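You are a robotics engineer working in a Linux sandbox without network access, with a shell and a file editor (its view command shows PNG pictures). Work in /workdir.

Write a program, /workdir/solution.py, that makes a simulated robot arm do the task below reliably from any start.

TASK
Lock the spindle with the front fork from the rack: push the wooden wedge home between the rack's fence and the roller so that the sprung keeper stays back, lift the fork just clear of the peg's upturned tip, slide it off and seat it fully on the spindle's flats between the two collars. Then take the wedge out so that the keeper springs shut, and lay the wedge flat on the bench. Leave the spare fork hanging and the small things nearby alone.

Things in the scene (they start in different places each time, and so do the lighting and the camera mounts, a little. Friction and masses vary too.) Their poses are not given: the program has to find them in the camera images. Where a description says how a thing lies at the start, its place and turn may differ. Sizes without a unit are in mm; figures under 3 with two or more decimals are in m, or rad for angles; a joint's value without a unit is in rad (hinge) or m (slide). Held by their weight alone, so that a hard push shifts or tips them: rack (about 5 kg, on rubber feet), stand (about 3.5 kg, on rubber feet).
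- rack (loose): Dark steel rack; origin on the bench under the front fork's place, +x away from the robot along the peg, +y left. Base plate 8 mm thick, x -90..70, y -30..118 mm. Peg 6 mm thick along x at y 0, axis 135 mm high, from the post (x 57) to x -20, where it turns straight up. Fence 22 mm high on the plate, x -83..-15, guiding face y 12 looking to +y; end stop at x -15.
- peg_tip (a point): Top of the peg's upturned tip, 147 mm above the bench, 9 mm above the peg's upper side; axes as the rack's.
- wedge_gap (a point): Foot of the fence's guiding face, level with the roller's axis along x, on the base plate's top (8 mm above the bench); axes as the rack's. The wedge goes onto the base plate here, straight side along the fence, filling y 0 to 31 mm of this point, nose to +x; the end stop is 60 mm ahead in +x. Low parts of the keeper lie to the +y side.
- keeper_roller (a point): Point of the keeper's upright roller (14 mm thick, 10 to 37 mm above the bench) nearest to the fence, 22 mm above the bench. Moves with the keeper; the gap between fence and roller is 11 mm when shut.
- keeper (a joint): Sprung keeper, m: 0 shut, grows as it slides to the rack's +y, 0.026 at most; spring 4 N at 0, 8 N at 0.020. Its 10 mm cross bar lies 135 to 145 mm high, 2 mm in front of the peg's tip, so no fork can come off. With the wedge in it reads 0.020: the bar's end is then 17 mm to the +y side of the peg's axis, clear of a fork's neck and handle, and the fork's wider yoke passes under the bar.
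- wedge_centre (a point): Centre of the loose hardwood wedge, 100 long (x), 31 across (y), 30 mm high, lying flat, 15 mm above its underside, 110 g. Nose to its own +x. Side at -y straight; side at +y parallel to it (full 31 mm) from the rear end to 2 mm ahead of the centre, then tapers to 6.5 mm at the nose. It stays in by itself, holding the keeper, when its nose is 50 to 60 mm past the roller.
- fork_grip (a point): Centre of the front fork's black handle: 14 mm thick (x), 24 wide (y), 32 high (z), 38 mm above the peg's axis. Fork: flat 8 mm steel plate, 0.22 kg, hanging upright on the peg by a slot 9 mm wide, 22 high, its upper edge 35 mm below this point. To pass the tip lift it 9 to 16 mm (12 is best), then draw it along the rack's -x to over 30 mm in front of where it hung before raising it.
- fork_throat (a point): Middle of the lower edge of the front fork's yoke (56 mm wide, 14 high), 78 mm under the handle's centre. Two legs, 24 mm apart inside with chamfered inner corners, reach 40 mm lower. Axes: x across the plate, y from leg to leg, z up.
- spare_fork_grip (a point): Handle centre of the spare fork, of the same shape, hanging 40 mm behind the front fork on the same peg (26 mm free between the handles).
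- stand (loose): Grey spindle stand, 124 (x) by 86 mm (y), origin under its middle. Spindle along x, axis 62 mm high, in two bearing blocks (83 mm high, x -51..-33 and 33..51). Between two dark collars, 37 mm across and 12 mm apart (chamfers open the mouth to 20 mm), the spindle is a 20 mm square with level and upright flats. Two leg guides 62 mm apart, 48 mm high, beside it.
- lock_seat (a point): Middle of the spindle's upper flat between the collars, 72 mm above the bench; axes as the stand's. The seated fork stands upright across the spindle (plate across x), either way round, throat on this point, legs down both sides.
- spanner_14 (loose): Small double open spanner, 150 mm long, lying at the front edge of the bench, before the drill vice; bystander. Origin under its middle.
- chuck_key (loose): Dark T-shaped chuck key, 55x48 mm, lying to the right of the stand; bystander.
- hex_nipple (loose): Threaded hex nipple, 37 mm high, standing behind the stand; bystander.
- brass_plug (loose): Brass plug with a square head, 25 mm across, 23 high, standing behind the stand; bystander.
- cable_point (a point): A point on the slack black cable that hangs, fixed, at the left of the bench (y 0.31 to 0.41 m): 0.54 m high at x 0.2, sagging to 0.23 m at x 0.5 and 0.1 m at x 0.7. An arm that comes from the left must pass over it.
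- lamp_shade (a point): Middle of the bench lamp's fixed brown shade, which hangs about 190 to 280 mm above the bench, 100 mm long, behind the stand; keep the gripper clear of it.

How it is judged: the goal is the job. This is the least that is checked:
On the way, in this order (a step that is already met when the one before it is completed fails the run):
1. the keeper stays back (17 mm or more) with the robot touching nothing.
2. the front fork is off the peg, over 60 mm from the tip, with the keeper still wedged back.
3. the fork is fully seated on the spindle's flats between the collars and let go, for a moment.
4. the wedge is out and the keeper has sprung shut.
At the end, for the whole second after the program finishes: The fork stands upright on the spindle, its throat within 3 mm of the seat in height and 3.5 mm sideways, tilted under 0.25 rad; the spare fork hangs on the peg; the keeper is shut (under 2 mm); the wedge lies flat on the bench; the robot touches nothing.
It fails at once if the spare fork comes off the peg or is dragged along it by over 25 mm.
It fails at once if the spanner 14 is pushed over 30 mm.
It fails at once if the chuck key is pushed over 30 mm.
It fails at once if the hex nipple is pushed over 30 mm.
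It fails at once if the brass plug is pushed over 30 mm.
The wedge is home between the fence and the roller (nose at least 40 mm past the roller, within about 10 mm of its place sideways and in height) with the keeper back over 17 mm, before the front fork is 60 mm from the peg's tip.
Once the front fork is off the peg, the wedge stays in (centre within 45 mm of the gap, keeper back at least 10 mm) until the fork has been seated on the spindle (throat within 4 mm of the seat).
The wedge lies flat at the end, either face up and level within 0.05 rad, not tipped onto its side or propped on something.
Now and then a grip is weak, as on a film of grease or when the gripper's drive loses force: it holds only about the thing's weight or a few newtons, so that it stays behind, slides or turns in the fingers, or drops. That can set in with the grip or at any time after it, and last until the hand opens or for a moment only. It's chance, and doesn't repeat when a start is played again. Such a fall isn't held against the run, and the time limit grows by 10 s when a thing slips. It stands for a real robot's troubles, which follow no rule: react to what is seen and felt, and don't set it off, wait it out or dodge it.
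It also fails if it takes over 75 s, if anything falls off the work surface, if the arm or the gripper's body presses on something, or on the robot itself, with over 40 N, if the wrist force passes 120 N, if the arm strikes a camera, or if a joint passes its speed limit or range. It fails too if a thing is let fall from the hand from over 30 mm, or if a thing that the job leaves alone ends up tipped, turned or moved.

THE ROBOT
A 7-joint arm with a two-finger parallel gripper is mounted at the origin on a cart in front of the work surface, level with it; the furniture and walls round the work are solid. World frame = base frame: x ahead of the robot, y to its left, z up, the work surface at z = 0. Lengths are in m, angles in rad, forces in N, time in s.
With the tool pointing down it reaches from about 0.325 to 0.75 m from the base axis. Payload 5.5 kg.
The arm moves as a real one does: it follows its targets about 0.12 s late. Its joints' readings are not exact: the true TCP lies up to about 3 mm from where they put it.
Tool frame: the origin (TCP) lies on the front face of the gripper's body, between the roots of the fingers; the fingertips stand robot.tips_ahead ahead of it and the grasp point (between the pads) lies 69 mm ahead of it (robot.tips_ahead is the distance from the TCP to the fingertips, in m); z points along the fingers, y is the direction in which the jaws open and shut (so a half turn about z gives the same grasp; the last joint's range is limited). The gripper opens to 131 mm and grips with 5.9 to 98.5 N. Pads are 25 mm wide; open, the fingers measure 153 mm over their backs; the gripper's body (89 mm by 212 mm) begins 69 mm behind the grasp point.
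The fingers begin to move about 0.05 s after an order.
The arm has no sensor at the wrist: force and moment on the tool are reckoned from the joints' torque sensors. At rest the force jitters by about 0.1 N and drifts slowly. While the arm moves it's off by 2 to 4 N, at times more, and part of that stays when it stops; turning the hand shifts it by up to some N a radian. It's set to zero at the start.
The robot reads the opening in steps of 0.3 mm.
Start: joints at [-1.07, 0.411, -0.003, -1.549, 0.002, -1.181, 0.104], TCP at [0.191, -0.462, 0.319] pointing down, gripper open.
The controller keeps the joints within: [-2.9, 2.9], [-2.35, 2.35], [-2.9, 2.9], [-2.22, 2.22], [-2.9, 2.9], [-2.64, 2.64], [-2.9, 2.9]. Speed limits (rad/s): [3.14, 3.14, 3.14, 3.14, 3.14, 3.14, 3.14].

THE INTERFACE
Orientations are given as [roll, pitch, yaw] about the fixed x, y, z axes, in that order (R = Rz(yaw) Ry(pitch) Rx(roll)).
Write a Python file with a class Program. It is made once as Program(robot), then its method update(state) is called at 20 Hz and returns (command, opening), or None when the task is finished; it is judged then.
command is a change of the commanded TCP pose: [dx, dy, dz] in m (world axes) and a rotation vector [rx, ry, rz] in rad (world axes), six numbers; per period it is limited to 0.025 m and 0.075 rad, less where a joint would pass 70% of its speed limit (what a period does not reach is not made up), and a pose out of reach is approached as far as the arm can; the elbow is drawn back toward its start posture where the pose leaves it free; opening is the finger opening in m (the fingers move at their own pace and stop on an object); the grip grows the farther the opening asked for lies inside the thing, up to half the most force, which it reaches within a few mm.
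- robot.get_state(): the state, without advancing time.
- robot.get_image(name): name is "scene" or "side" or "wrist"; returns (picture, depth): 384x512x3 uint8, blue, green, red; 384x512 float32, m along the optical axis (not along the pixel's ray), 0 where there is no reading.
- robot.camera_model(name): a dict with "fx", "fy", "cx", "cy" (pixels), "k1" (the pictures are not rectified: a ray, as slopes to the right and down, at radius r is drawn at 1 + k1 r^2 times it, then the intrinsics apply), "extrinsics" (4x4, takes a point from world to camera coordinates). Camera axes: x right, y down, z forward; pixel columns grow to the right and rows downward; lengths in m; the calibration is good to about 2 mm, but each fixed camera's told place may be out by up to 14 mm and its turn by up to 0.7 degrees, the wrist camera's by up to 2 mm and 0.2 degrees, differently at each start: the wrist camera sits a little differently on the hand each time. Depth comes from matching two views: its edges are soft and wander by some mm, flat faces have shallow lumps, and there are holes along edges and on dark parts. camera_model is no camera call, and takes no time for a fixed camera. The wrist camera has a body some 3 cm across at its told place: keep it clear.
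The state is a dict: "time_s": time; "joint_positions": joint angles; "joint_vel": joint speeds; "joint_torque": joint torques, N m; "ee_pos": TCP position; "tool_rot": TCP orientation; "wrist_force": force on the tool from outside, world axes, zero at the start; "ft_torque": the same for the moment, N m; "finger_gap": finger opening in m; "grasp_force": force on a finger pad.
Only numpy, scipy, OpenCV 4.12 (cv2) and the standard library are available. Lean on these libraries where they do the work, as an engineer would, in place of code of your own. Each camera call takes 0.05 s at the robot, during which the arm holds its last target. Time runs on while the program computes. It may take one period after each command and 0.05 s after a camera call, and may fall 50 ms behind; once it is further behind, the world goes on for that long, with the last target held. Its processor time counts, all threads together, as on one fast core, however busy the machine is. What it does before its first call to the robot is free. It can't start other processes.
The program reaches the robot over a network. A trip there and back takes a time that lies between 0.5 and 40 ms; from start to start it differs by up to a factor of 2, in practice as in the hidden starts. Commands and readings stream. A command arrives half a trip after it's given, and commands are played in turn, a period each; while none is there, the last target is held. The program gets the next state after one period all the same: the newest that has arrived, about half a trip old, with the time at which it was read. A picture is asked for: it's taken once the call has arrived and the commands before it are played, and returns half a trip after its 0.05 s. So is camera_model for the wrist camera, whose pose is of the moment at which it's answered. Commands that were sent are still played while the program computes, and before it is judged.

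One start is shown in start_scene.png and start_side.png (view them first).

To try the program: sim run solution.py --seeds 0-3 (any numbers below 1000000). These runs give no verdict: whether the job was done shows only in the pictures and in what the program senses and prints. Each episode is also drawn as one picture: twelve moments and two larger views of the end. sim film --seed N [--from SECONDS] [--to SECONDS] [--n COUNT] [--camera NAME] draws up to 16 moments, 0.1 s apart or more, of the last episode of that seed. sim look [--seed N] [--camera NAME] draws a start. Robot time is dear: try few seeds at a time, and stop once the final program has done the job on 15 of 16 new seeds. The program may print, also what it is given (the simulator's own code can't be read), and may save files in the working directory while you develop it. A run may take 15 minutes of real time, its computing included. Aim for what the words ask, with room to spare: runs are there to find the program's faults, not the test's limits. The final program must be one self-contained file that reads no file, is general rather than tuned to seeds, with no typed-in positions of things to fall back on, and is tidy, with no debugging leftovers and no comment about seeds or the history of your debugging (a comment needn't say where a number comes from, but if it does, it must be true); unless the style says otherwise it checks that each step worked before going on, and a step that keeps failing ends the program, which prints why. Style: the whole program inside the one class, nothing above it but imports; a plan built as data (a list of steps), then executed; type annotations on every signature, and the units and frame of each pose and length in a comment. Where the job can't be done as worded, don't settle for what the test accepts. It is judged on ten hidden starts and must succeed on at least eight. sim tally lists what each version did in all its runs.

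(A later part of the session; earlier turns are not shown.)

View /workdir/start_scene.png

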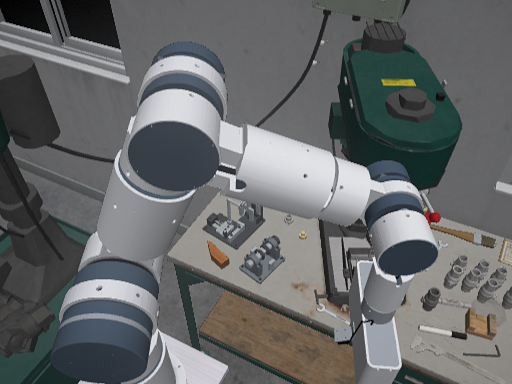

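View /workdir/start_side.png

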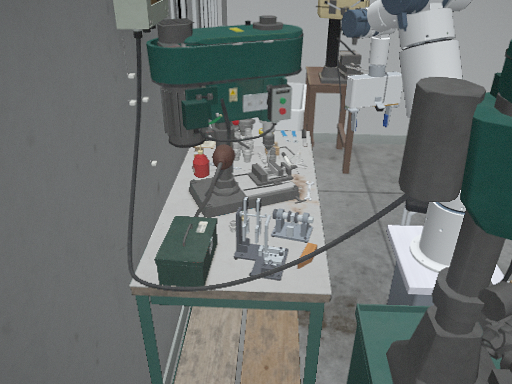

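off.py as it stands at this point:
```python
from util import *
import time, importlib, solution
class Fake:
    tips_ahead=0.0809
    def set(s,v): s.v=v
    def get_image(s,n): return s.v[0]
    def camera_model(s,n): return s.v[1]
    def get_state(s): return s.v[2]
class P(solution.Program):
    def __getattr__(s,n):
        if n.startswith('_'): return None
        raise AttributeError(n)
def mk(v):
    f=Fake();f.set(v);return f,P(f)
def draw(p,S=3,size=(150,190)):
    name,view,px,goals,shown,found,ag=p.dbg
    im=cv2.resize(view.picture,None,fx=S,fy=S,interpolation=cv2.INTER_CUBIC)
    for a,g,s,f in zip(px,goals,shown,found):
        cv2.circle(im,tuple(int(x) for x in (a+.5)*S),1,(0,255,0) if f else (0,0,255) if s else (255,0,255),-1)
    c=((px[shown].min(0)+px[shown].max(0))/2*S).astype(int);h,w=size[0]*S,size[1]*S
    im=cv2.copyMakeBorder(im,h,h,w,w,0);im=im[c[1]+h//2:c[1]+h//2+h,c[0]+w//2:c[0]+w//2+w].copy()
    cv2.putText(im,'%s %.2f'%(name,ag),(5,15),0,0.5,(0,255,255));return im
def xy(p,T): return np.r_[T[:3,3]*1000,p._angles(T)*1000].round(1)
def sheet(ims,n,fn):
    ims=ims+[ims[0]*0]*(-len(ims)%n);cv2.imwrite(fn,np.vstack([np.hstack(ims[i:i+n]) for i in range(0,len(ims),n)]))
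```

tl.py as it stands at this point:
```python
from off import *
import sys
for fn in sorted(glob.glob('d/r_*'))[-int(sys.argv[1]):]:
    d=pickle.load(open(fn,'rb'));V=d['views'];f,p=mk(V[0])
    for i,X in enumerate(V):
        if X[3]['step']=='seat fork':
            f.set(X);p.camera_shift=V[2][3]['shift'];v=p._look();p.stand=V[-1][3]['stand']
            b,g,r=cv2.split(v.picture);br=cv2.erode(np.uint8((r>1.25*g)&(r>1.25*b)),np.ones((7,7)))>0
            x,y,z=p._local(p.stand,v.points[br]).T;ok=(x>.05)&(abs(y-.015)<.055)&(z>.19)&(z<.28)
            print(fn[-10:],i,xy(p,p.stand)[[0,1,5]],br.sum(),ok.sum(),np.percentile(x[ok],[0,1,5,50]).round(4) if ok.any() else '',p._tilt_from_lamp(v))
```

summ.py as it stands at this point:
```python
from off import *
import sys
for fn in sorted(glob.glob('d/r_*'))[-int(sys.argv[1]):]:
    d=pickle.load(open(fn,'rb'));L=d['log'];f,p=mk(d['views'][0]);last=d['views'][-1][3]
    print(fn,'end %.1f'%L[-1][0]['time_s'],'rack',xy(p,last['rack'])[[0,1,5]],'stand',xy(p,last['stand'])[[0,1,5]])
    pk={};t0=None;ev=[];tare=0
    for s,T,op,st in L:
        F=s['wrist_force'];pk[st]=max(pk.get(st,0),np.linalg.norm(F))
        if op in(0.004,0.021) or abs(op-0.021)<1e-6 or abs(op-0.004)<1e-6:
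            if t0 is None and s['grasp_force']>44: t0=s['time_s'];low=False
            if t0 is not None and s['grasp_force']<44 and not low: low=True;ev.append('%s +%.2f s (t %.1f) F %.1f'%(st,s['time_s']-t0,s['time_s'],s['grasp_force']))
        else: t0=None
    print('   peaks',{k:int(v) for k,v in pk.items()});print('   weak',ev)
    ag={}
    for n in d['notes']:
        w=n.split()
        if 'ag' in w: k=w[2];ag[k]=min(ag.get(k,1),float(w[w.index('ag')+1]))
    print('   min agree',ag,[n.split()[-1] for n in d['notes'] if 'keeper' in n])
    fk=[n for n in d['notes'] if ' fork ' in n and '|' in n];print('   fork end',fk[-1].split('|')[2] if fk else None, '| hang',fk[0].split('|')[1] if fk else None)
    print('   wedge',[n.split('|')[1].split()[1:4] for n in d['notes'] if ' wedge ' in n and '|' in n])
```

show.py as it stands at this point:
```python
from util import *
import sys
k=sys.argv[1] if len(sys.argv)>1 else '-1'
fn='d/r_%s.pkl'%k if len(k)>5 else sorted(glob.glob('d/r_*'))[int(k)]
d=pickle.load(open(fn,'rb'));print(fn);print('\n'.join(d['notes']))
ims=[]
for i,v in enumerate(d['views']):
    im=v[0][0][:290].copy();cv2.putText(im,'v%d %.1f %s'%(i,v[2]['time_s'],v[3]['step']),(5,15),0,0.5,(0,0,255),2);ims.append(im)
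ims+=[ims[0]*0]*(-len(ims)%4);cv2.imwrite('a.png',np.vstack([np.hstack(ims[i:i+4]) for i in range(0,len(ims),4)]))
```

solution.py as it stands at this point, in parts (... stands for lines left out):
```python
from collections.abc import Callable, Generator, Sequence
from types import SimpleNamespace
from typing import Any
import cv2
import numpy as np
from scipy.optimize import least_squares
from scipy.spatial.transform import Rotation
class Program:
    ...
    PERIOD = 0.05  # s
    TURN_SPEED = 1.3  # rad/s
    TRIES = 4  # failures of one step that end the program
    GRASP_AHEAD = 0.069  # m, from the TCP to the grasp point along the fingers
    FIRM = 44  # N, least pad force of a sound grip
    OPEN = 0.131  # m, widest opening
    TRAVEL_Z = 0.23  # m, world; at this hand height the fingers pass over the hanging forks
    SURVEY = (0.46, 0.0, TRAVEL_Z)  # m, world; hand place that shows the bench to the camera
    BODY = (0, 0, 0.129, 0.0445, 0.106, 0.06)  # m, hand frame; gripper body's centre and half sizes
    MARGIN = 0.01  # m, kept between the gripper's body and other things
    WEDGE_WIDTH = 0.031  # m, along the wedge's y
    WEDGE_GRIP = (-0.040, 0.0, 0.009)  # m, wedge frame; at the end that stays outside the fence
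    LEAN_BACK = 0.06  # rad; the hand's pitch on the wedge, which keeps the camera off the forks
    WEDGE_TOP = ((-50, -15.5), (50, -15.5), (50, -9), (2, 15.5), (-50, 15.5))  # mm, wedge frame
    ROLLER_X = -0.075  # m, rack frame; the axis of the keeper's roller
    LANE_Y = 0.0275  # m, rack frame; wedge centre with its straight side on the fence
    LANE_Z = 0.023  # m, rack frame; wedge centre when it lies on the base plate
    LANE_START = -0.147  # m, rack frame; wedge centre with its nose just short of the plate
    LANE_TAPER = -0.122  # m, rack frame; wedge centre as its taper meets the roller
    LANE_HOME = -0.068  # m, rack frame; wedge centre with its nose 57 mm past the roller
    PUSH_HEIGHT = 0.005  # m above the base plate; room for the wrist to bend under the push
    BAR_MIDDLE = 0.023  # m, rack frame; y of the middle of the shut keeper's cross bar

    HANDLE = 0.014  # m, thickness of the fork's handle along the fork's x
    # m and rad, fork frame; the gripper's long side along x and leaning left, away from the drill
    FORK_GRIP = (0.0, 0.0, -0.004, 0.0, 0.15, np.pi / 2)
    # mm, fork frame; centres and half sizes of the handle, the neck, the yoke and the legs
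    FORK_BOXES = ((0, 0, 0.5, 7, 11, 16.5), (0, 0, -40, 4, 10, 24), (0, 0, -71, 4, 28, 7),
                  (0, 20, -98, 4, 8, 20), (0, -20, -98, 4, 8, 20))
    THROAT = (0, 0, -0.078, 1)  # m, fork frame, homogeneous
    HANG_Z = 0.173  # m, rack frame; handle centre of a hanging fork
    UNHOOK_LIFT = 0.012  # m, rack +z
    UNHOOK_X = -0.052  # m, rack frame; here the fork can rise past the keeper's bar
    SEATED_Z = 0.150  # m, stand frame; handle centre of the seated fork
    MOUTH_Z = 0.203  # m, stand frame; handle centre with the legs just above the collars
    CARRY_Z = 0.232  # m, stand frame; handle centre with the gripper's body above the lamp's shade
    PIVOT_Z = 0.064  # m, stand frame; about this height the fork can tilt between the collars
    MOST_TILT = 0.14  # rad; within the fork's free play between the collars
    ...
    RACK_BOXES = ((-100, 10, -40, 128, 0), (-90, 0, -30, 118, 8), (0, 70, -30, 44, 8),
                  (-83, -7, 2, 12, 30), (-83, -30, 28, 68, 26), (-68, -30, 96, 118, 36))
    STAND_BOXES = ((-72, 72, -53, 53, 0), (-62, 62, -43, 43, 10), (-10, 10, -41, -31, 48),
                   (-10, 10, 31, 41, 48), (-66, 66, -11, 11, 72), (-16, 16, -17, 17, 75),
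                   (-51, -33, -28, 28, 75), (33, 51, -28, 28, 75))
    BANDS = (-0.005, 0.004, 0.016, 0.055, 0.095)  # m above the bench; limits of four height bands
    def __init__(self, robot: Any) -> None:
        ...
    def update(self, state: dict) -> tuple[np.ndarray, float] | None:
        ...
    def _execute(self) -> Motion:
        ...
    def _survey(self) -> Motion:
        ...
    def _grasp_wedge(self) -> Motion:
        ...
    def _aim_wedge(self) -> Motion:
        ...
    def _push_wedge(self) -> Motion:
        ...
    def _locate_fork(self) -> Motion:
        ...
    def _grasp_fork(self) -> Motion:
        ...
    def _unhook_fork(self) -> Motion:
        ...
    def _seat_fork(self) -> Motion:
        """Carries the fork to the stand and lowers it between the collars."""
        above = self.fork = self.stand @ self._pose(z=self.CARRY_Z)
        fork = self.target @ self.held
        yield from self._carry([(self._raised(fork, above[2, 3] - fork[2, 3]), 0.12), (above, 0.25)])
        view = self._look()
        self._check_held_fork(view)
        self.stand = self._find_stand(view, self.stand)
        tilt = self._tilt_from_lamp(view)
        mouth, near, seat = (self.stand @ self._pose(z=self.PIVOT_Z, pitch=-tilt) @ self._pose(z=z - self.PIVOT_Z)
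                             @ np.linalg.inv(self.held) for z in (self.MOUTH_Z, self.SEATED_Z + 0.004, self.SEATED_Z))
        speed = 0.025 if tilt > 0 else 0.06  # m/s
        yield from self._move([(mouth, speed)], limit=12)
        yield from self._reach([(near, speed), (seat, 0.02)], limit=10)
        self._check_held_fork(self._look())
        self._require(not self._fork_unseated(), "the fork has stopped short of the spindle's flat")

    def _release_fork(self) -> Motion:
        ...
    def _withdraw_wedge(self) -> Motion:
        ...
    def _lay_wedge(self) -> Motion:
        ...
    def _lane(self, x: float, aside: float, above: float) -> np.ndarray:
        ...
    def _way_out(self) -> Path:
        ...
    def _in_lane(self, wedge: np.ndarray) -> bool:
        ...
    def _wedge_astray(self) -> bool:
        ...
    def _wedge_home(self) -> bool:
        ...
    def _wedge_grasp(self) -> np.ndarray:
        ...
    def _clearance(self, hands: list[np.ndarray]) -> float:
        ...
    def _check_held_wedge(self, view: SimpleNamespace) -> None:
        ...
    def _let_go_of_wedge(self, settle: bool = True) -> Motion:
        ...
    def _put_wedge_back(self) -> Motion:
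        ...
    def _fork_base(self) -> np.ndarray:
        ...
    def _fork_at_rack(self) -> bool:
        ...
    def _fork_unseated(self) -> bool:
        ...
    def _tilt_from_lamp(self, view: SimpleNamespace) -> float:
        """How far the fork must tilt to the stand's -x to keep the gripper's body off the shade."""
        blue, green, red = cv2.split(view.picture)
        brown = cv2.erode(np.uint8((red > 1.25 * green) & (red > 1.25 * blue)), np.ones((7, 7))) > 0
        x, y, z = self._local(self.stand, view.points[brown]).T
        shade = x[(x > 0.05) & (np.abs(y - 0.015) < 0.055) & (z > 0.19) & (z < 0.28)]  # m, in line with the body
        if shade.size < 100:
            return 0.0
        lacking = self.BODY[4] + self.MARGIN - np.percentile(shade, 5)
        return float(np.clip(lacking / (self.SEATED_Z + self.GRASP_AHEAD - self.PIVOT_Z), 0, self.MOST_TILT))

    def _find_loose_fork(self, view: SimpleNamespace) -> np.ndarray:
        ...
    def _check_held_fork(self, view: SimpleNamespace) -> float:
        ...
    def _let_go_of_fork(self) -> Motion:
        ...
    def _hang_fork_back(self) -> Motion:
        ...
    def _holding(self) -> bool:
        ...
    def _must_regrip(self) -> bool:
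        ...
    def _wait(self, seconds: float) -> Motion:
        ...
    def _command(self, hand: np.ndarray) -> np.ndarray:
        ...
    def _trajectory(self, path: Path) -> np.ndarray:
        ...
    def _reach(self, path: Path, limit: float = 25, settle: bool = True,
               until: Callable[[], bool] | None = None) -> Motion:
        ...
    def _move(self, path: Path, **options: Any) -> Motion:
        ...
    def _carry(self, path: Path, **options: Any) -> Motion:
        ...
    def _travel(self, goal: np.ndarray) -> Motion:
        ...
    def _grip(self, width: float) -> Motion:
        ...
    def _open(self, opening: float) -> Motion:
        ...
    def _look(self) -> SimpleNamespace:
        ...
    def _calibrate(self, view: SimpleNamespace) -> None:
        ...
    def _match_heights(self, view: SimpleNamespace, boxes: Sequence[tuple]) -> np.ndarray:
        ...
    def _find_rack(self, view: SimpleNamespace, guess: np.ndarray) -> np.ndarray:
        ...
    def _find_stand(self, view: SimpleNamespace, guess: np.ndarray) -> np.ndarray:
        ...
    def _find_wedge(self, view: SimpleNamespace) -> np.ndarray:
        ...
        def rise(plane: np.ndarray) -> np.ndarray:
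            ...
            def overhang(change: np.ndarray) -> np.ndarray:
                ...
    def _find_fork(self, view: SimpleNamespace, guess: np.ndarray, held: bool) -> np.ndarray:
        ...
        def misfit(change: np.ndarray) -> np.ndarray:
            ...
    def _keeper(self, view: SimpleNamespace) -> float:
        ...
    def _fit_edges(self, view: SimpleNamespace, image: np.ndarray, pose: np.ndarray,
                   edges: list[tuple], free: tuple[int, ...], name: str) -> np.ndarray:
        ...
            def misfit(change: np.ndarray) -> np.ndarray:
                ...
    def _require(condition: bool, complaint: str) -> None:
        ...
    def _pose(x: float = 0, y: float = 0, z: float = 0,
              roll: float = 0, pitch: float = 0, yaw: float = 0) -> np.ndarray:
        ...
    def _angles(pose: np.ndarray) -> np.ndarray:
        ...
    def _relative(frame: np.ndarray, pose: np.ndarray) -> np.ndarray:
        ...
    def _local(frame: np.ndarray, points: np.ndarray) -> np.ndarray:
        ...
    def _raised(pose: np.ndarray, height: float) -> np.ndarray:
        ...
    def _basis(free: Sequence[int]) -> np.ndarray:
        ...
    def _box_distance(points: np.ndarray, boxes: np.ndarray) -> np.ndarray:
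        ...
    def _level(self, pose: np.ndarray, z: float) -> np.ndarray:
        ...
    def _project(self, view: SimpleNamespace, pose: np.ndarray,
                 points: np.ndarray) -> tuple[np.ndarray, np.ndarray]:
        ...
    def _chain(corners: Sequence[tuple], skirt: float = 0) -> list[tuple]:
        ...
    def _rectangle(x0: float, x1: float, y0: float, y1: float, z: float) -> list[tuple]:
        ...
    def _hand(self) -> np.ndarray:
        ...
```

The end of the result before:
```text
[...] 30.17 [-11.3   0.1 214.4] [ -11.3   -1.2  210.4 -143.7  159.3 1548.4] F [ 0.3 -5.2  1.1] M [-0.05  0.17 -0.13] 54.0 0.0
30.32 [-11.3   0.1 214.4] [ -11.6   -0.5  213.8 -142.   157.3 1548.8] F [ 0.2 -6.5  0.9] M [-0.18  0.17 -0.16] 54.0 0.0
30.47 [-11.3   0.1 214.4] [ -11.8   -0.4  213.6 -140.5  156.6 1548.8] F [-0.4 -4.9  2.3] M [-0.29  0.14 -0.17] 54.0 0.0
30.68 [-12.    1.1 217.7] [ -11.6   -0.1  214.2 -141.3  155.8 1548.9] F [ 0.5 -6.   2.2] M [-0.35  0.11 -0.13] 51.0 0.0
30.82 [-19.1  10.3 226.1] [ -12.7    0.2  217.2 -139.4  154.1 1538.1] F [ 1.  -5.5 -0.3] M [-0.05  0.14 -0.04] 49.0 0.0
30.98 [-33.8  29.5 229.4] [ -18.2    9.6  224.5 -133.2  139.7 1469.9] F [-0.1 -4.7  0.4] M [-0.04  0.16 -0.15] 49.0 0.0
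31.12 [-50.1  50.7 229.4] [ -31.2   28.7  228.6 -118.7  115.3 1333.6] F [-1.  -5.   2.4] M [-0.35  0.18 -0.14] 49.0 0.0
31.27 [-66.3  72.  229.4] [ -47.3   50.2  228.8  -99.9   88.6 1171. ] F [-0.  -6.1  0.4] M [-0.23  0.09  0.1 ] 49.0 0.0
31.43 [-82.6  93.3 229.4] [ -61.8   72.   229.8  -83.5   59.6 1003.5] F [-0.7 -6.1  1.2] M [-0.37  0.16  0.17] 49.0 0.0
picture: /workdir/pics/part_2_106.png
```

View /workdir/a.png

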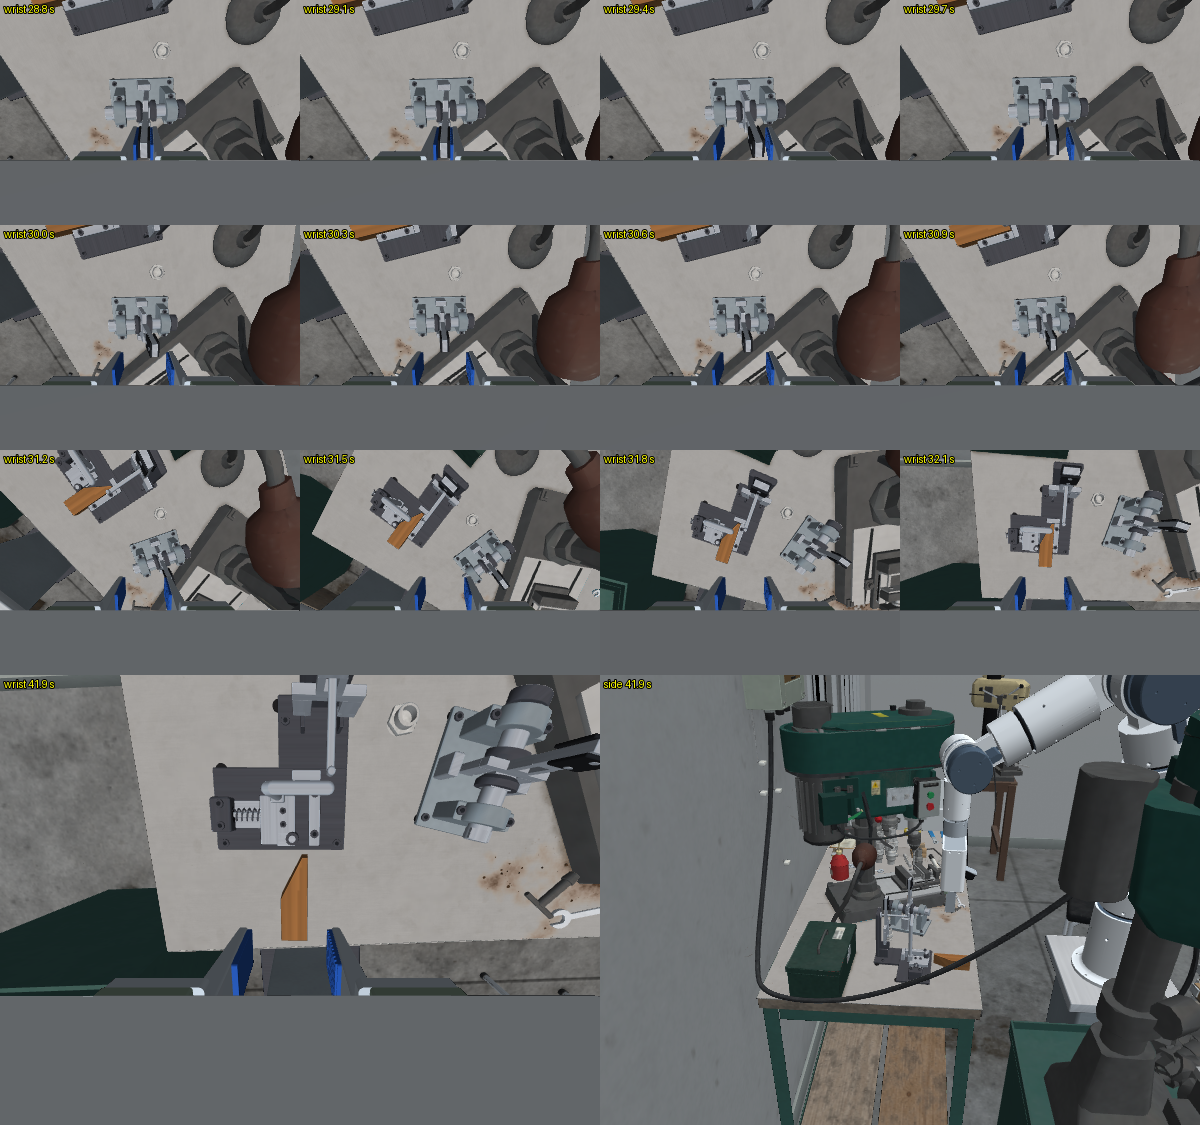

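```bash
cd /workdir && cat > cl.py <<'EOF'
from off import *
P=np.load('obs.npy');D=P[(P[:,2]>.295)&(P[:,1]<-.15)]
cov=D[(D[:,0]>.6)&(D[:,0]<.7)&(D[:,1]>-.245)];print('cover bottom z',np.percentile(cov[:,2],[.5,2,10]))
d=pickle.load(open(sorted(glob.glob('d/r_*'))[-1],'rb'));f,p=mk(d['views'][0])
def gaps(H):
    L=p._local(H,D);b=np.sort(p._box_distance(L,np.array([p.BODY])))[5]
    w=L[(L[:,2]>.19)&(L[:,2]<.47)];w=np.sort(np.hypot(w[:,0],w[:,1]))[5]-.055
    return round(b*1000),round(w*1000)
best={}
for s,T,op,st in d['log']:
    p.state=s;g=gaps(p._hand());best[st]=np.minimum(best.get(st,(999,999)),g)
print(best)
for x in(.46,.52,.55,.58):
    print(x,[(y,yaw,gaps(p._pose(x,y,0,yaw=yaw)@p._pose(z=p.CARRY_Z)@p._pose(*p.FORK_GRIP))) for y in(-.17,-.195) for yaw in(-.3,0,.3)])
EOF
python3 cl.py
```

```text
cover bottom z [0.4686 0.4761 0.493 ]
{'survey': array([107, 119]), 'grasp wedge': array([161, 221]), 'aim wedge': array([236, 234]), 'push wedge home': array([204, 243]), 'find fork': array([133, 196]), 'grasp fork': array([134, 193]), 'unhook fork': array([140, 193]), 'seat fork': array([28, 50]), 'release fork': array([51, 79]), 'grasp wedge again': array([51, 81]), 'withdraw wedge': array([221, 244]), 'lay wedge down': array([187, 244])}
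0.46 [(-0.17, -0.3, (43, 90)), (-0.17, 0, (71, 101)), (-0.17, 0.3, (87, 109)), (-0.195, -0.3, (19, 65)), (-0.195, 0, (46, 73)), (-0.195, 0.3, (63, 80))]
0.52 [(-0.17, -0.3, (48, 75)), (-0.17, 0, (71, 79)), (-0.17, 0.3, (69, 80)), (-0.195, -0.3, (24, 49)), (-0.195, 0, (46, 52)), (-0.195, 0.3, (46, 53))]
0.55 [(-0.17, -0.3, (47, 64)), (-0.17, 0, (62, 70)), (-0.17, 0.3, (60, 72)), (-0.195, -0.3, (23, 41)), (-0.195, 0, (42, 47)), (-0.195, 0.3, (37, 48))]
0.58 [(-0.17, -0.3, (28, 51)), (-0.17, 0, (50, 58)), (-0.17, 0.3, (52, 61)), (-0.195, -0.3, (13, 28)), (-0.195, 0, (28, 36)), (-0.195, 0.3, (28, 39))]
```

```bash
cd /workdir && cat > neck.py <<'EOF'
from off import *
pts=[];col=[]
for fn in sorted(glob.glob('d/p3_*')):
    d=pickle.load(open(fn,'rb'))
    for k in('scene','side','scene1'):
        (im,dep),m,_=d[k];P=cloud(im,dep,m);ok=(dep>0)&(P[...,0]>.675)&(P[...,0]<.8)&(P[...,1]<.1)&(P[...,1]>-.2)&(P[...,2]>.02)&(P[...,2]<.33)&(im.max(2)<110)
        pts.append(P[ok]);col.append(np.tile([(255,0,0),(0,160,0)][k=='side'],(ok.sum(),1)))
for fn in sorted(glob.glob('d/r_*'))[2:]:
    d=pickle.load(open(fn,'rb'));V=d['views'];f,p=mk(V[0])
    for X in V:
        f.set(X);p.camera_shift=V[2][3]['shift'];v=p._look();P=v.points;ok=(P[...,0]>.69)&(P[...,0]<.8)&(P[...,1]<.1)&(P[...,1]>-.2)&(P[...,2]>.02)&(P[...,2]<.33)&(cv2.dilate(v.picture.max(2),np.ones((5,5)))<110)
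        pts.append(P[ok][::4]);col.append(np.tile((0,0,255),(len(P[ok][::4]),1)))
P=np.vstack(pts);C=np.vstack(col);S=2500;ims=[]
for a,a0,sel in((2,.33,P[:,2]>0),(0,.9,P[:,2]>.19)):
    c=np.full((int(.33*S),int(.3*S),3),255,np.uint8)
    for t in np.arange(a0-.33,a0,.01):
        if round(t*100)%2==0: cv2.line(c,(0,int((a0-t)*S)),(2000,int((a0-t)*S)),(210,210,210));cv2.putText(c,'%.2f'%t,(0,int((a0-t)*S)),0,.4,(0,0,0))
    for y in np.arange(-.2,.1,.02): cv2.line(c,(int((.1-y)*S),0),(int((.1-y)*S),2000),(210,210,210));cv2.putText(c,'%.2f'%y,(int((.1-y)*S),12),0,.4,(0,0,0))
    for q,k in zip(P[sel],C[sel]): cv2.circle(c,(int((.1-q[1])*S),int((a0-q[a])*S)),1,tuple(int(x) for x in k),-1)
    ims.append(c)
sheet(ims,2,'a.png')
EOF
python3 neck.py
```

View /workdir/a.png

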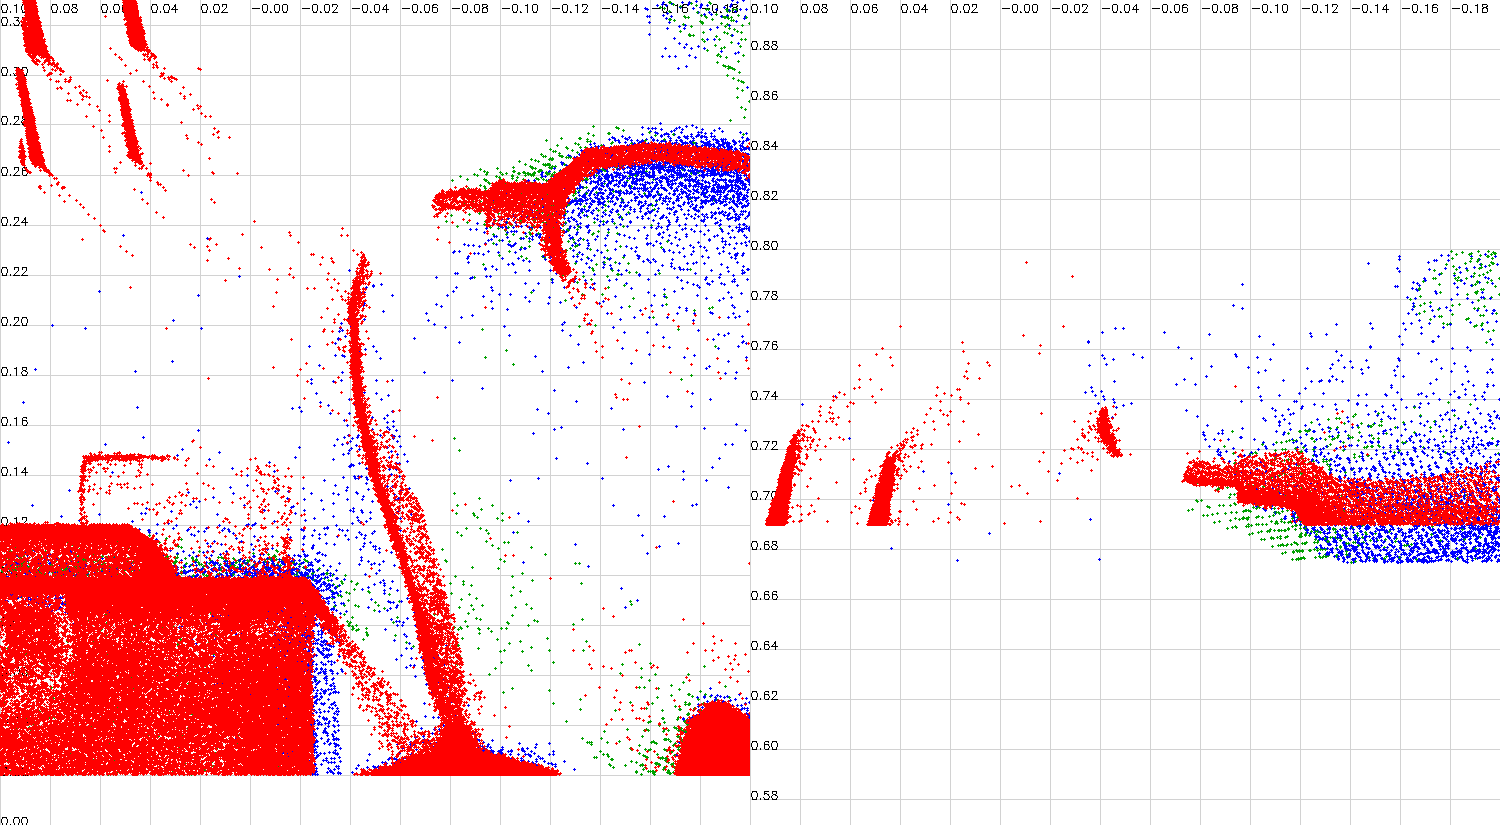

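```bash
cd /workdir && cat > cl2.py <<'EOF'
from off import *
d=pickle.load(open(sorted(glob.glob('d/r_*'))[-1],'rb'));f,p=mk(d['views'][0])
K=np.array([(.737,-.049,.18,.008),(.732,-.049,.2,.008),(.725,-.053,.225,.008),(.718,-.062,.240,.008),(.714,-.08,.245,.008),(.712,-.097,.243,.014),(.712,-.12,.24,.016),(.712,-.15,.234,.038),(.713,-.19,.231,.038)])
K=np.vstack([np.linspace(a,b,8) for a,b in zip(K,K[1:])])
def gap(H): return round(1000*(p._box_distance(p._local(H,K[:,:3]),np.array([p.BODY]))-K[:,3]).min())
for lean,z in((.15,-.004),(.25,-.002),(.3,-.002),(.35,-.002),(.35,0),(.4,-.002)):
    G=p._pose(0,0,z,0,lean,np.pi/2)
    print(lean,z,'rack',[gap(p._pose(x,y,.173,yaw=w)@G) for x,y,w in((.6187,-.0013,-.154),(.635,-.012,-.19),(.62,-.015,-.19),(.635,-.012,0))],
     'carry',[gap(p._pose(x,y,p.CARRY_Z,yaw=w)@G) for x,y,w in((.577,-.174,-.273),(.58,-.19,0),(.58,-.12,-.28))],
     'seat',[min(gap(p._pose(x,y,.064,yaw=w)@p._pose(pitch=-t)@p._pose(z=h-.064)@G) for h in(.15,.17,.19,.203)) for x,y,w,t in((.577,-.174,-.273,.14),(.58,-.19,0,.14),(.58,-.19,.28,.14),(.546,-.187,-.28,0))])
EOF
python3 cl2.py
```

```text
0.15 -0.004 rack [4, -4, -6, 8] carry [21, 25, 30] seat [2, 10, 7, 10]
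0.25 -0.002 rack [13, 4, 1, 17] carry [17, 23, 31] seat [2, 10, 9, 7]
0.3 -0.002 rack [17, 7, 3, 21] carry [14, 21, 29] seat [2, 10, 11, 6]
0.35 -0.002 rack [20, 11, 7, 25] carry [11, 20, 26] seat [2, 10, 12, 5]
0.35 0 rack [22, 12, 8, 26] carry [13, 21, 28] seat [2, 10, 13, 5]
0.4 -0.002 rack [24, 15, 10, 29] carry [8, 18, 23] seat [2, 10, 13, 5]
```

```bash
cd /workdir && python3 - <<'EOF'
s=open('solution.py').read()
def rep(a,b):
    global s
    assert s.count(a)==1,(a,s.count(a))
    s=s.replace(a,b)
rep('''    # m and rad, fork frame; the gripper's long side along x and leaning left, away from the drill
    FORK_GRIP = (0.0, 0.0, -0.004, 0.0, 0.15, np.pi / 2)
''','''    # m and rad, fork frame; the gripper's long side along x, leaning left from the drill and the lamp's neck
    FORK_GRIP = (0.0, 0.0, -0.001, 0.0, 0.35, np.pi / 2)
''')
rep('''        mouth, near, seat = (self.stand @ self._pose(z=self.PIVOT_Z, pitch=-tilt) @ self._pose(z=z - self.PIVOT_Z)
                             @ np.linalg.inv(self.held) for z in (self.MOUTH_Z, self.SEATED_Z + 0.004, self.SEATED_Z))
''','''        slot = self.stand @ self._pose(z=self.PIVOT_Z, pitch=-tilt) @ self._pose(z=-self.PIVOT_Z)
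        mouth, near, seat = (slot @ self._pose(z=z) @ np.linalg.inv(self.held)
                             for z in (self.MOUTH_Z, self.SEATED_Z + 0.004, self.SEATED_Z))
''')
rep('''        x, y, z = self._local(self.stand, view.points[brown]).T
        shade = x[(x > 0.05) & (np.abs(y - 0.015) < 0.055) & (z > 0.19) & (z < 0.28)]  # m, in line with the body
        if shade.size < 100:
            return 0.0
        lacking = self.BODY[4] + self.MARGIN - np.percentile(shade, 5)
        return float(np.clip(lacking / (self.SEATED_Z + self.GRASP_AHEAD - self.PIVOT_Z), 0, self.MOST_TILT))
''','''        x, y, z = self._local(self.stand, view.points[brown]).T
        shade = x[(x > 0.05) & (np.abs(y - 0.025) < 0.055) & (z > 0.19) & (z < 0.28)]  # in line with the body
        if shade.size < 100:
            return 0.0
        lacking = self.BODY[4] + self.MARGIN - np.percentile(shade, 5)  # m, along the stand's x
        lever = self.SEATED_Z + self.GRASP_AHEAD - self.PIVOT_Z  # m, along the stand's z
        return float(np.clip(lacking / lever, 0, self.MOST_TILT))
''')
open('solution.py','w').write(s)
EOF
awk 'length>110{print FILENAME": "FNR": "length}' solution.py; python3 mkdbg.py; sim run dbg.py --seeds 0,106; python3 tl.py 2; python3 summ.py 2; python3 show.py -2 | sed -n '/find fork/,/wedge again/p' | cut -c1-220; python3 show.py -1 | sed -n '/find fork/,/wedge again/p' | cut -c1-220
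```

View /workdir/a.png

```text
seed 0: ran (40.38 s, 0.67 s of it while the program computed)
  peaks (forces smoothed over 0.04 s; joint_speed as a share of its limit): {'wrist_N': 20.88, 'joint_speed': 0.41}
  printed:
    Done after 39.0 s.
    log 1799223828342
seed 106: ran (34.99 s, 0.79 s of it while the program computed)
  peaks (forces smoothed over 0.04 s; joint_speed as a share of its limit): {'wrist_N': 16.23, 'joint_speed': 0.42}
  printed:
    21.0 s: 'unhook fork' failed: the grip has gone weak
    28.5 s: 'unhook fork' failed: the hand met over 12 N of resistance
    31.4 s: 'find fork' failed: only 29% of the fork's edges fit the picture
    32.1 s: 'find fork' failed: only 25% of the fork's edges fit the picture
    32.9 s: 'find fork' failed: the fork cannot be made out
    33.6 s: 'find fork' failed: only 23% of the fork's edges fit the picture
    Giving up: 'find fork' failed 4 times.
    log 1799223828064
seed 0 drawn, picture: /workdir/pics/film_50_0.png
seed 106 drawn, picture: /workdir/pics/film_50_106.png
2 run
828342.pkl 7 [ 491.  -167.6 -198.4] 0 0  0.0
828342.pkl 8 [ 491.  -167.6 -198.4] 0 0  0.0
d/r_1799223828064.pkl end 33.5 rack [594.4  -7.1 -42.7] stand [ 576.5 -173.3 -275.5]
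   peaks {'survey': 5, 'grasp wedge': 8, 'aim wedge': 6, 'push wedge home': 19, 'find fork': 7, 'grasp fork': 7, 'unhook fork': 18}
   weak ['unhook fork +0.95 s (t 20.7) F 21.0']
   min agree {'finger': 0.79, 'rack': 0.69, 'stand': 0.98, 'wedge': 1, 'fork': 0.68} ['19.3']
   fork end  stand -28.6 167.3 183.6 -6.2 2.1 229.7  | hang  rack 2.1 -0.3 173.2 2.6 -5.9 0.0 
   wedge [['-151.8', '68.8', '14.6'], ['-152.6', '68.4', '14.3'], ['-146.7', '30.8', '27.4'], ['-65.6', '27.8', '23.1']]
d/r_1799223828342.pkl end 39.0 rack [ 584.4   45.5 -178.3] stand [ 491.  -167.6 -198.4]
   peaks {'survey': 8, 'grasp wedge': 11, 'aim wedge': 12, 'push wedge home': 25, 'find fork': 12, 'grasp fork': 12, 'unhook fork': 11, 'seat fork': 17, 'release fork': 12, 'grasp wedge again': 12, 'withdraw wedge': 14, 'lay wedge down': 23}
   weak []
   min agree {'finger': 0.88, 'rack': 0.73, 'stand': 0.84, 'wedge': 1, 'fork': 0.75} ['19.3', '-1.4']
   fork end  stand -0.1 -1.0 151.3 4.9 4.8 0.3  | hang  rack 1.7 -0.8 174.1 14.5 4.4 0.1 
   wedge [['-158.6', '1.5', '14.7'], ['-158.6', '0.3', '15.5'], ['-147.6', '30.8', '26.6'], ['-65.1', '27.7', '24.6'], ['-64.8', '26.5', '25.7'], ['-146.9', '27.5', '30.4'], ['-144.3', '29.2', '15.5']]
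14.9 STEP find fork
17.9   v5 rack 594.3 -6.5 0.6 0.0 0.0 -45.0 ag 0.69 | rack 0.6 2.1 -0.4 0.0 0.0 -0.5 | stand -28.2 165.4 -0.4 0.0 0.0 230.6 | hand 81.3 -1.0 -214.5 351.6 -0.2 -1571.7
17.9   v5 fork 596.3 -6.9 173.8 2.6 -5.9 -45.0 ag 0.90 | rack 2.1 -0.3 173.2 2.6 -5.9 0.0 | stand -26.1 165.5 172.9 2.6 -5.9 230.6 | hand 21.4 -3.0 -51.9 354.2 -5.8 -1573.8
17.9 STEP grasp fork
19.9 STEP unhook fork
23.1 STEP find fork
23.8   v6 rack 594.3 -6.9 0.9 0.0 0.0 -44.2 ag 0.71 | rack 0.0 -0.4 0.3 0.0 0.0 0.8 | stand -28.1 165.0 -0.1 0.0 0.0 231.3 | hand 77.9 -0.1 -215.0 349.9 -0.2 -1570.1
23.8   v6 fork 595.6 -2.1 173.7 -86.2 -3.9 -45.0 ag 0.94 | rack 1.1 4.8 172.8 -86.2 -3.9 -0.8 | stand -28.2 169.9 172.7 -86.2 -3.9 230.5 | hand 23.2 -1.2 -51.0 263.7 -3.6 -1572.1
23.8 STEP grasp fork
25.8 STEP unhook fork
27.4   v7 fork 594.5 -4.6 184.5 -6.2 2.1 -45.8 ag 0.68 | rack 0.1 2.3 183.7 -6.2 2.1 -1.6 | stand -28.6 167.3 183.6 -6.2 2.1 229.7 | hand 0.1 0.1 0.5 347.4 0.0 -1570.8
30.5 STEP find fork
31.4   v8 rack 594.4 -7.1 0.8 0.0 0.0 -43.5 ag 0.72 | rack 0.1 -0.2 -0.1 0.0 0.0 0.7 | stand -28.0 164.9 -0.2 0.0 0.0 232.0 | hand 78.2 -0.4 -215.2 349.8 -0.5 -1570.1
31.4 STEP find fork
32.1   v9 rack 594.3 -7.2 0.8 0.0 0.0 -44.5 ag 0.72 | rack -0.1 -0.2 -0.0 0.0 0.0 -0.9 | stand -28.0 164.7 -0.2 0.0 0.0 231.1 | hand 78.5 -0.0 -215.3 350.3 0.2 -1571.4
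32.1 STEP find fork
32.9   v10 rack 594.4 -7.1 0.8 0.0 0.0 -42.7 ag 0.73 | rack 0.1 0.1 -0.0 0.0 0.0 1.7 | stand -27.9 164.8 -0.2 0.0 0.0 232.8 | hand 78.7 -0.1 -215.2 350.2 -0.6 -1569.6
32.9 STEP find fork
33.6   v11 rack 594.2 -7.1 0.8 0.0 0.0 -45.3 ag 0.72 | rack -0.2 0.1 0.1 0.0 0.0 -2.5 | stand -28.1 164.8 -0.1 0.0 0.0 230.3 | hand 78.6 0.3 -215.2 350.4 0.8 -1572.7
14.7 STEP find fork
17.7   v5 rack 584.4 45.5 -1.7 0.0 0.0 -178.3 ag 0.73 | rack -0.4 1.2 -1.1 0.0 0.0 -0.0 | stand 48.9 226.1 -0.3 0.0 0.0 22.7 | hand 80.9 0.1 -215.4 351.9 -0.0 -1571.2
17.7   v5 fork 585.9 44.5 172.5 14.5 4.4 -178.2 ag 0.96 | rack 1.7 -0.8 174.1 14.5 4.4 0.1 | stand 50.5 225.4 173.9 14.5 4.4 22.8 | hand 20.2 -1.5 -52.2 366.4 4.1 -1569.6
17.7 STEP grasp fork
19.6 STEP unhook fork
20.8   v6 fork 586.0 45.0 185.2 -4.2 -0.2 -177.9 ag 0.75 | rack 1.7 -0.3 186.9 -4.2 -0.2 0.4 | stand 50.6 225.9 186.6 -4.2 -0.2 23.1 | hand 0.1 0.1 2.1 347.1 0.0 -1570.8
22.1 STEP seat fork
24.4   v7 fork 491.6 -165.7 231.2 -1.4 -1.3 -200.6 ag 0.98 | rack -53.9 -224.3 232.8 -1.4 -1.3 -22.3 | stand 0.1 0.7 232.6 -1.4 -1.3 0.4 | hand 0.3 0.1 2.2 345.5 0.0 -1570.8
24.4   v7 stand 491.0 -167.6 -1.1 0.0 0.0 -198.4 ag 0.84 | rack -54.2 -226.3 0.5 0.0 0.0 -20.1 | stand -0.1 -1.4 0.3 0.0 0.0 2.6 | hand 77.4 0.6 -217.0 346.9 0.4 -1568.3
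27.1   v8 fork 490.8 -167.9 150.5 -1.1 -0.4 -197.6 ag 0.83 | rack -54.3 -226.6 152.2 -1.1 -0.4 -19.4 | stand -0.1 -0.3 151.7 -1.1 -0.4 0.8 | hand 0.1 0.1 2.2 346.5 0.0 -1570.8
27.1 STEP release fork
28.5   v9 fork 490.7 -168.6 150.2 4.9 4.8 -198.1 ag 0.83 | rack -54.2 -227.4 151.9 4.9 4.8 -19.9 | stand -0.1 -1.0 151.3 4.9 4.8 0.3 | hand 22.4 -0.5 -60.1 353.0 3.4 -1569.4
28.5 STEP grasp wedge again
```

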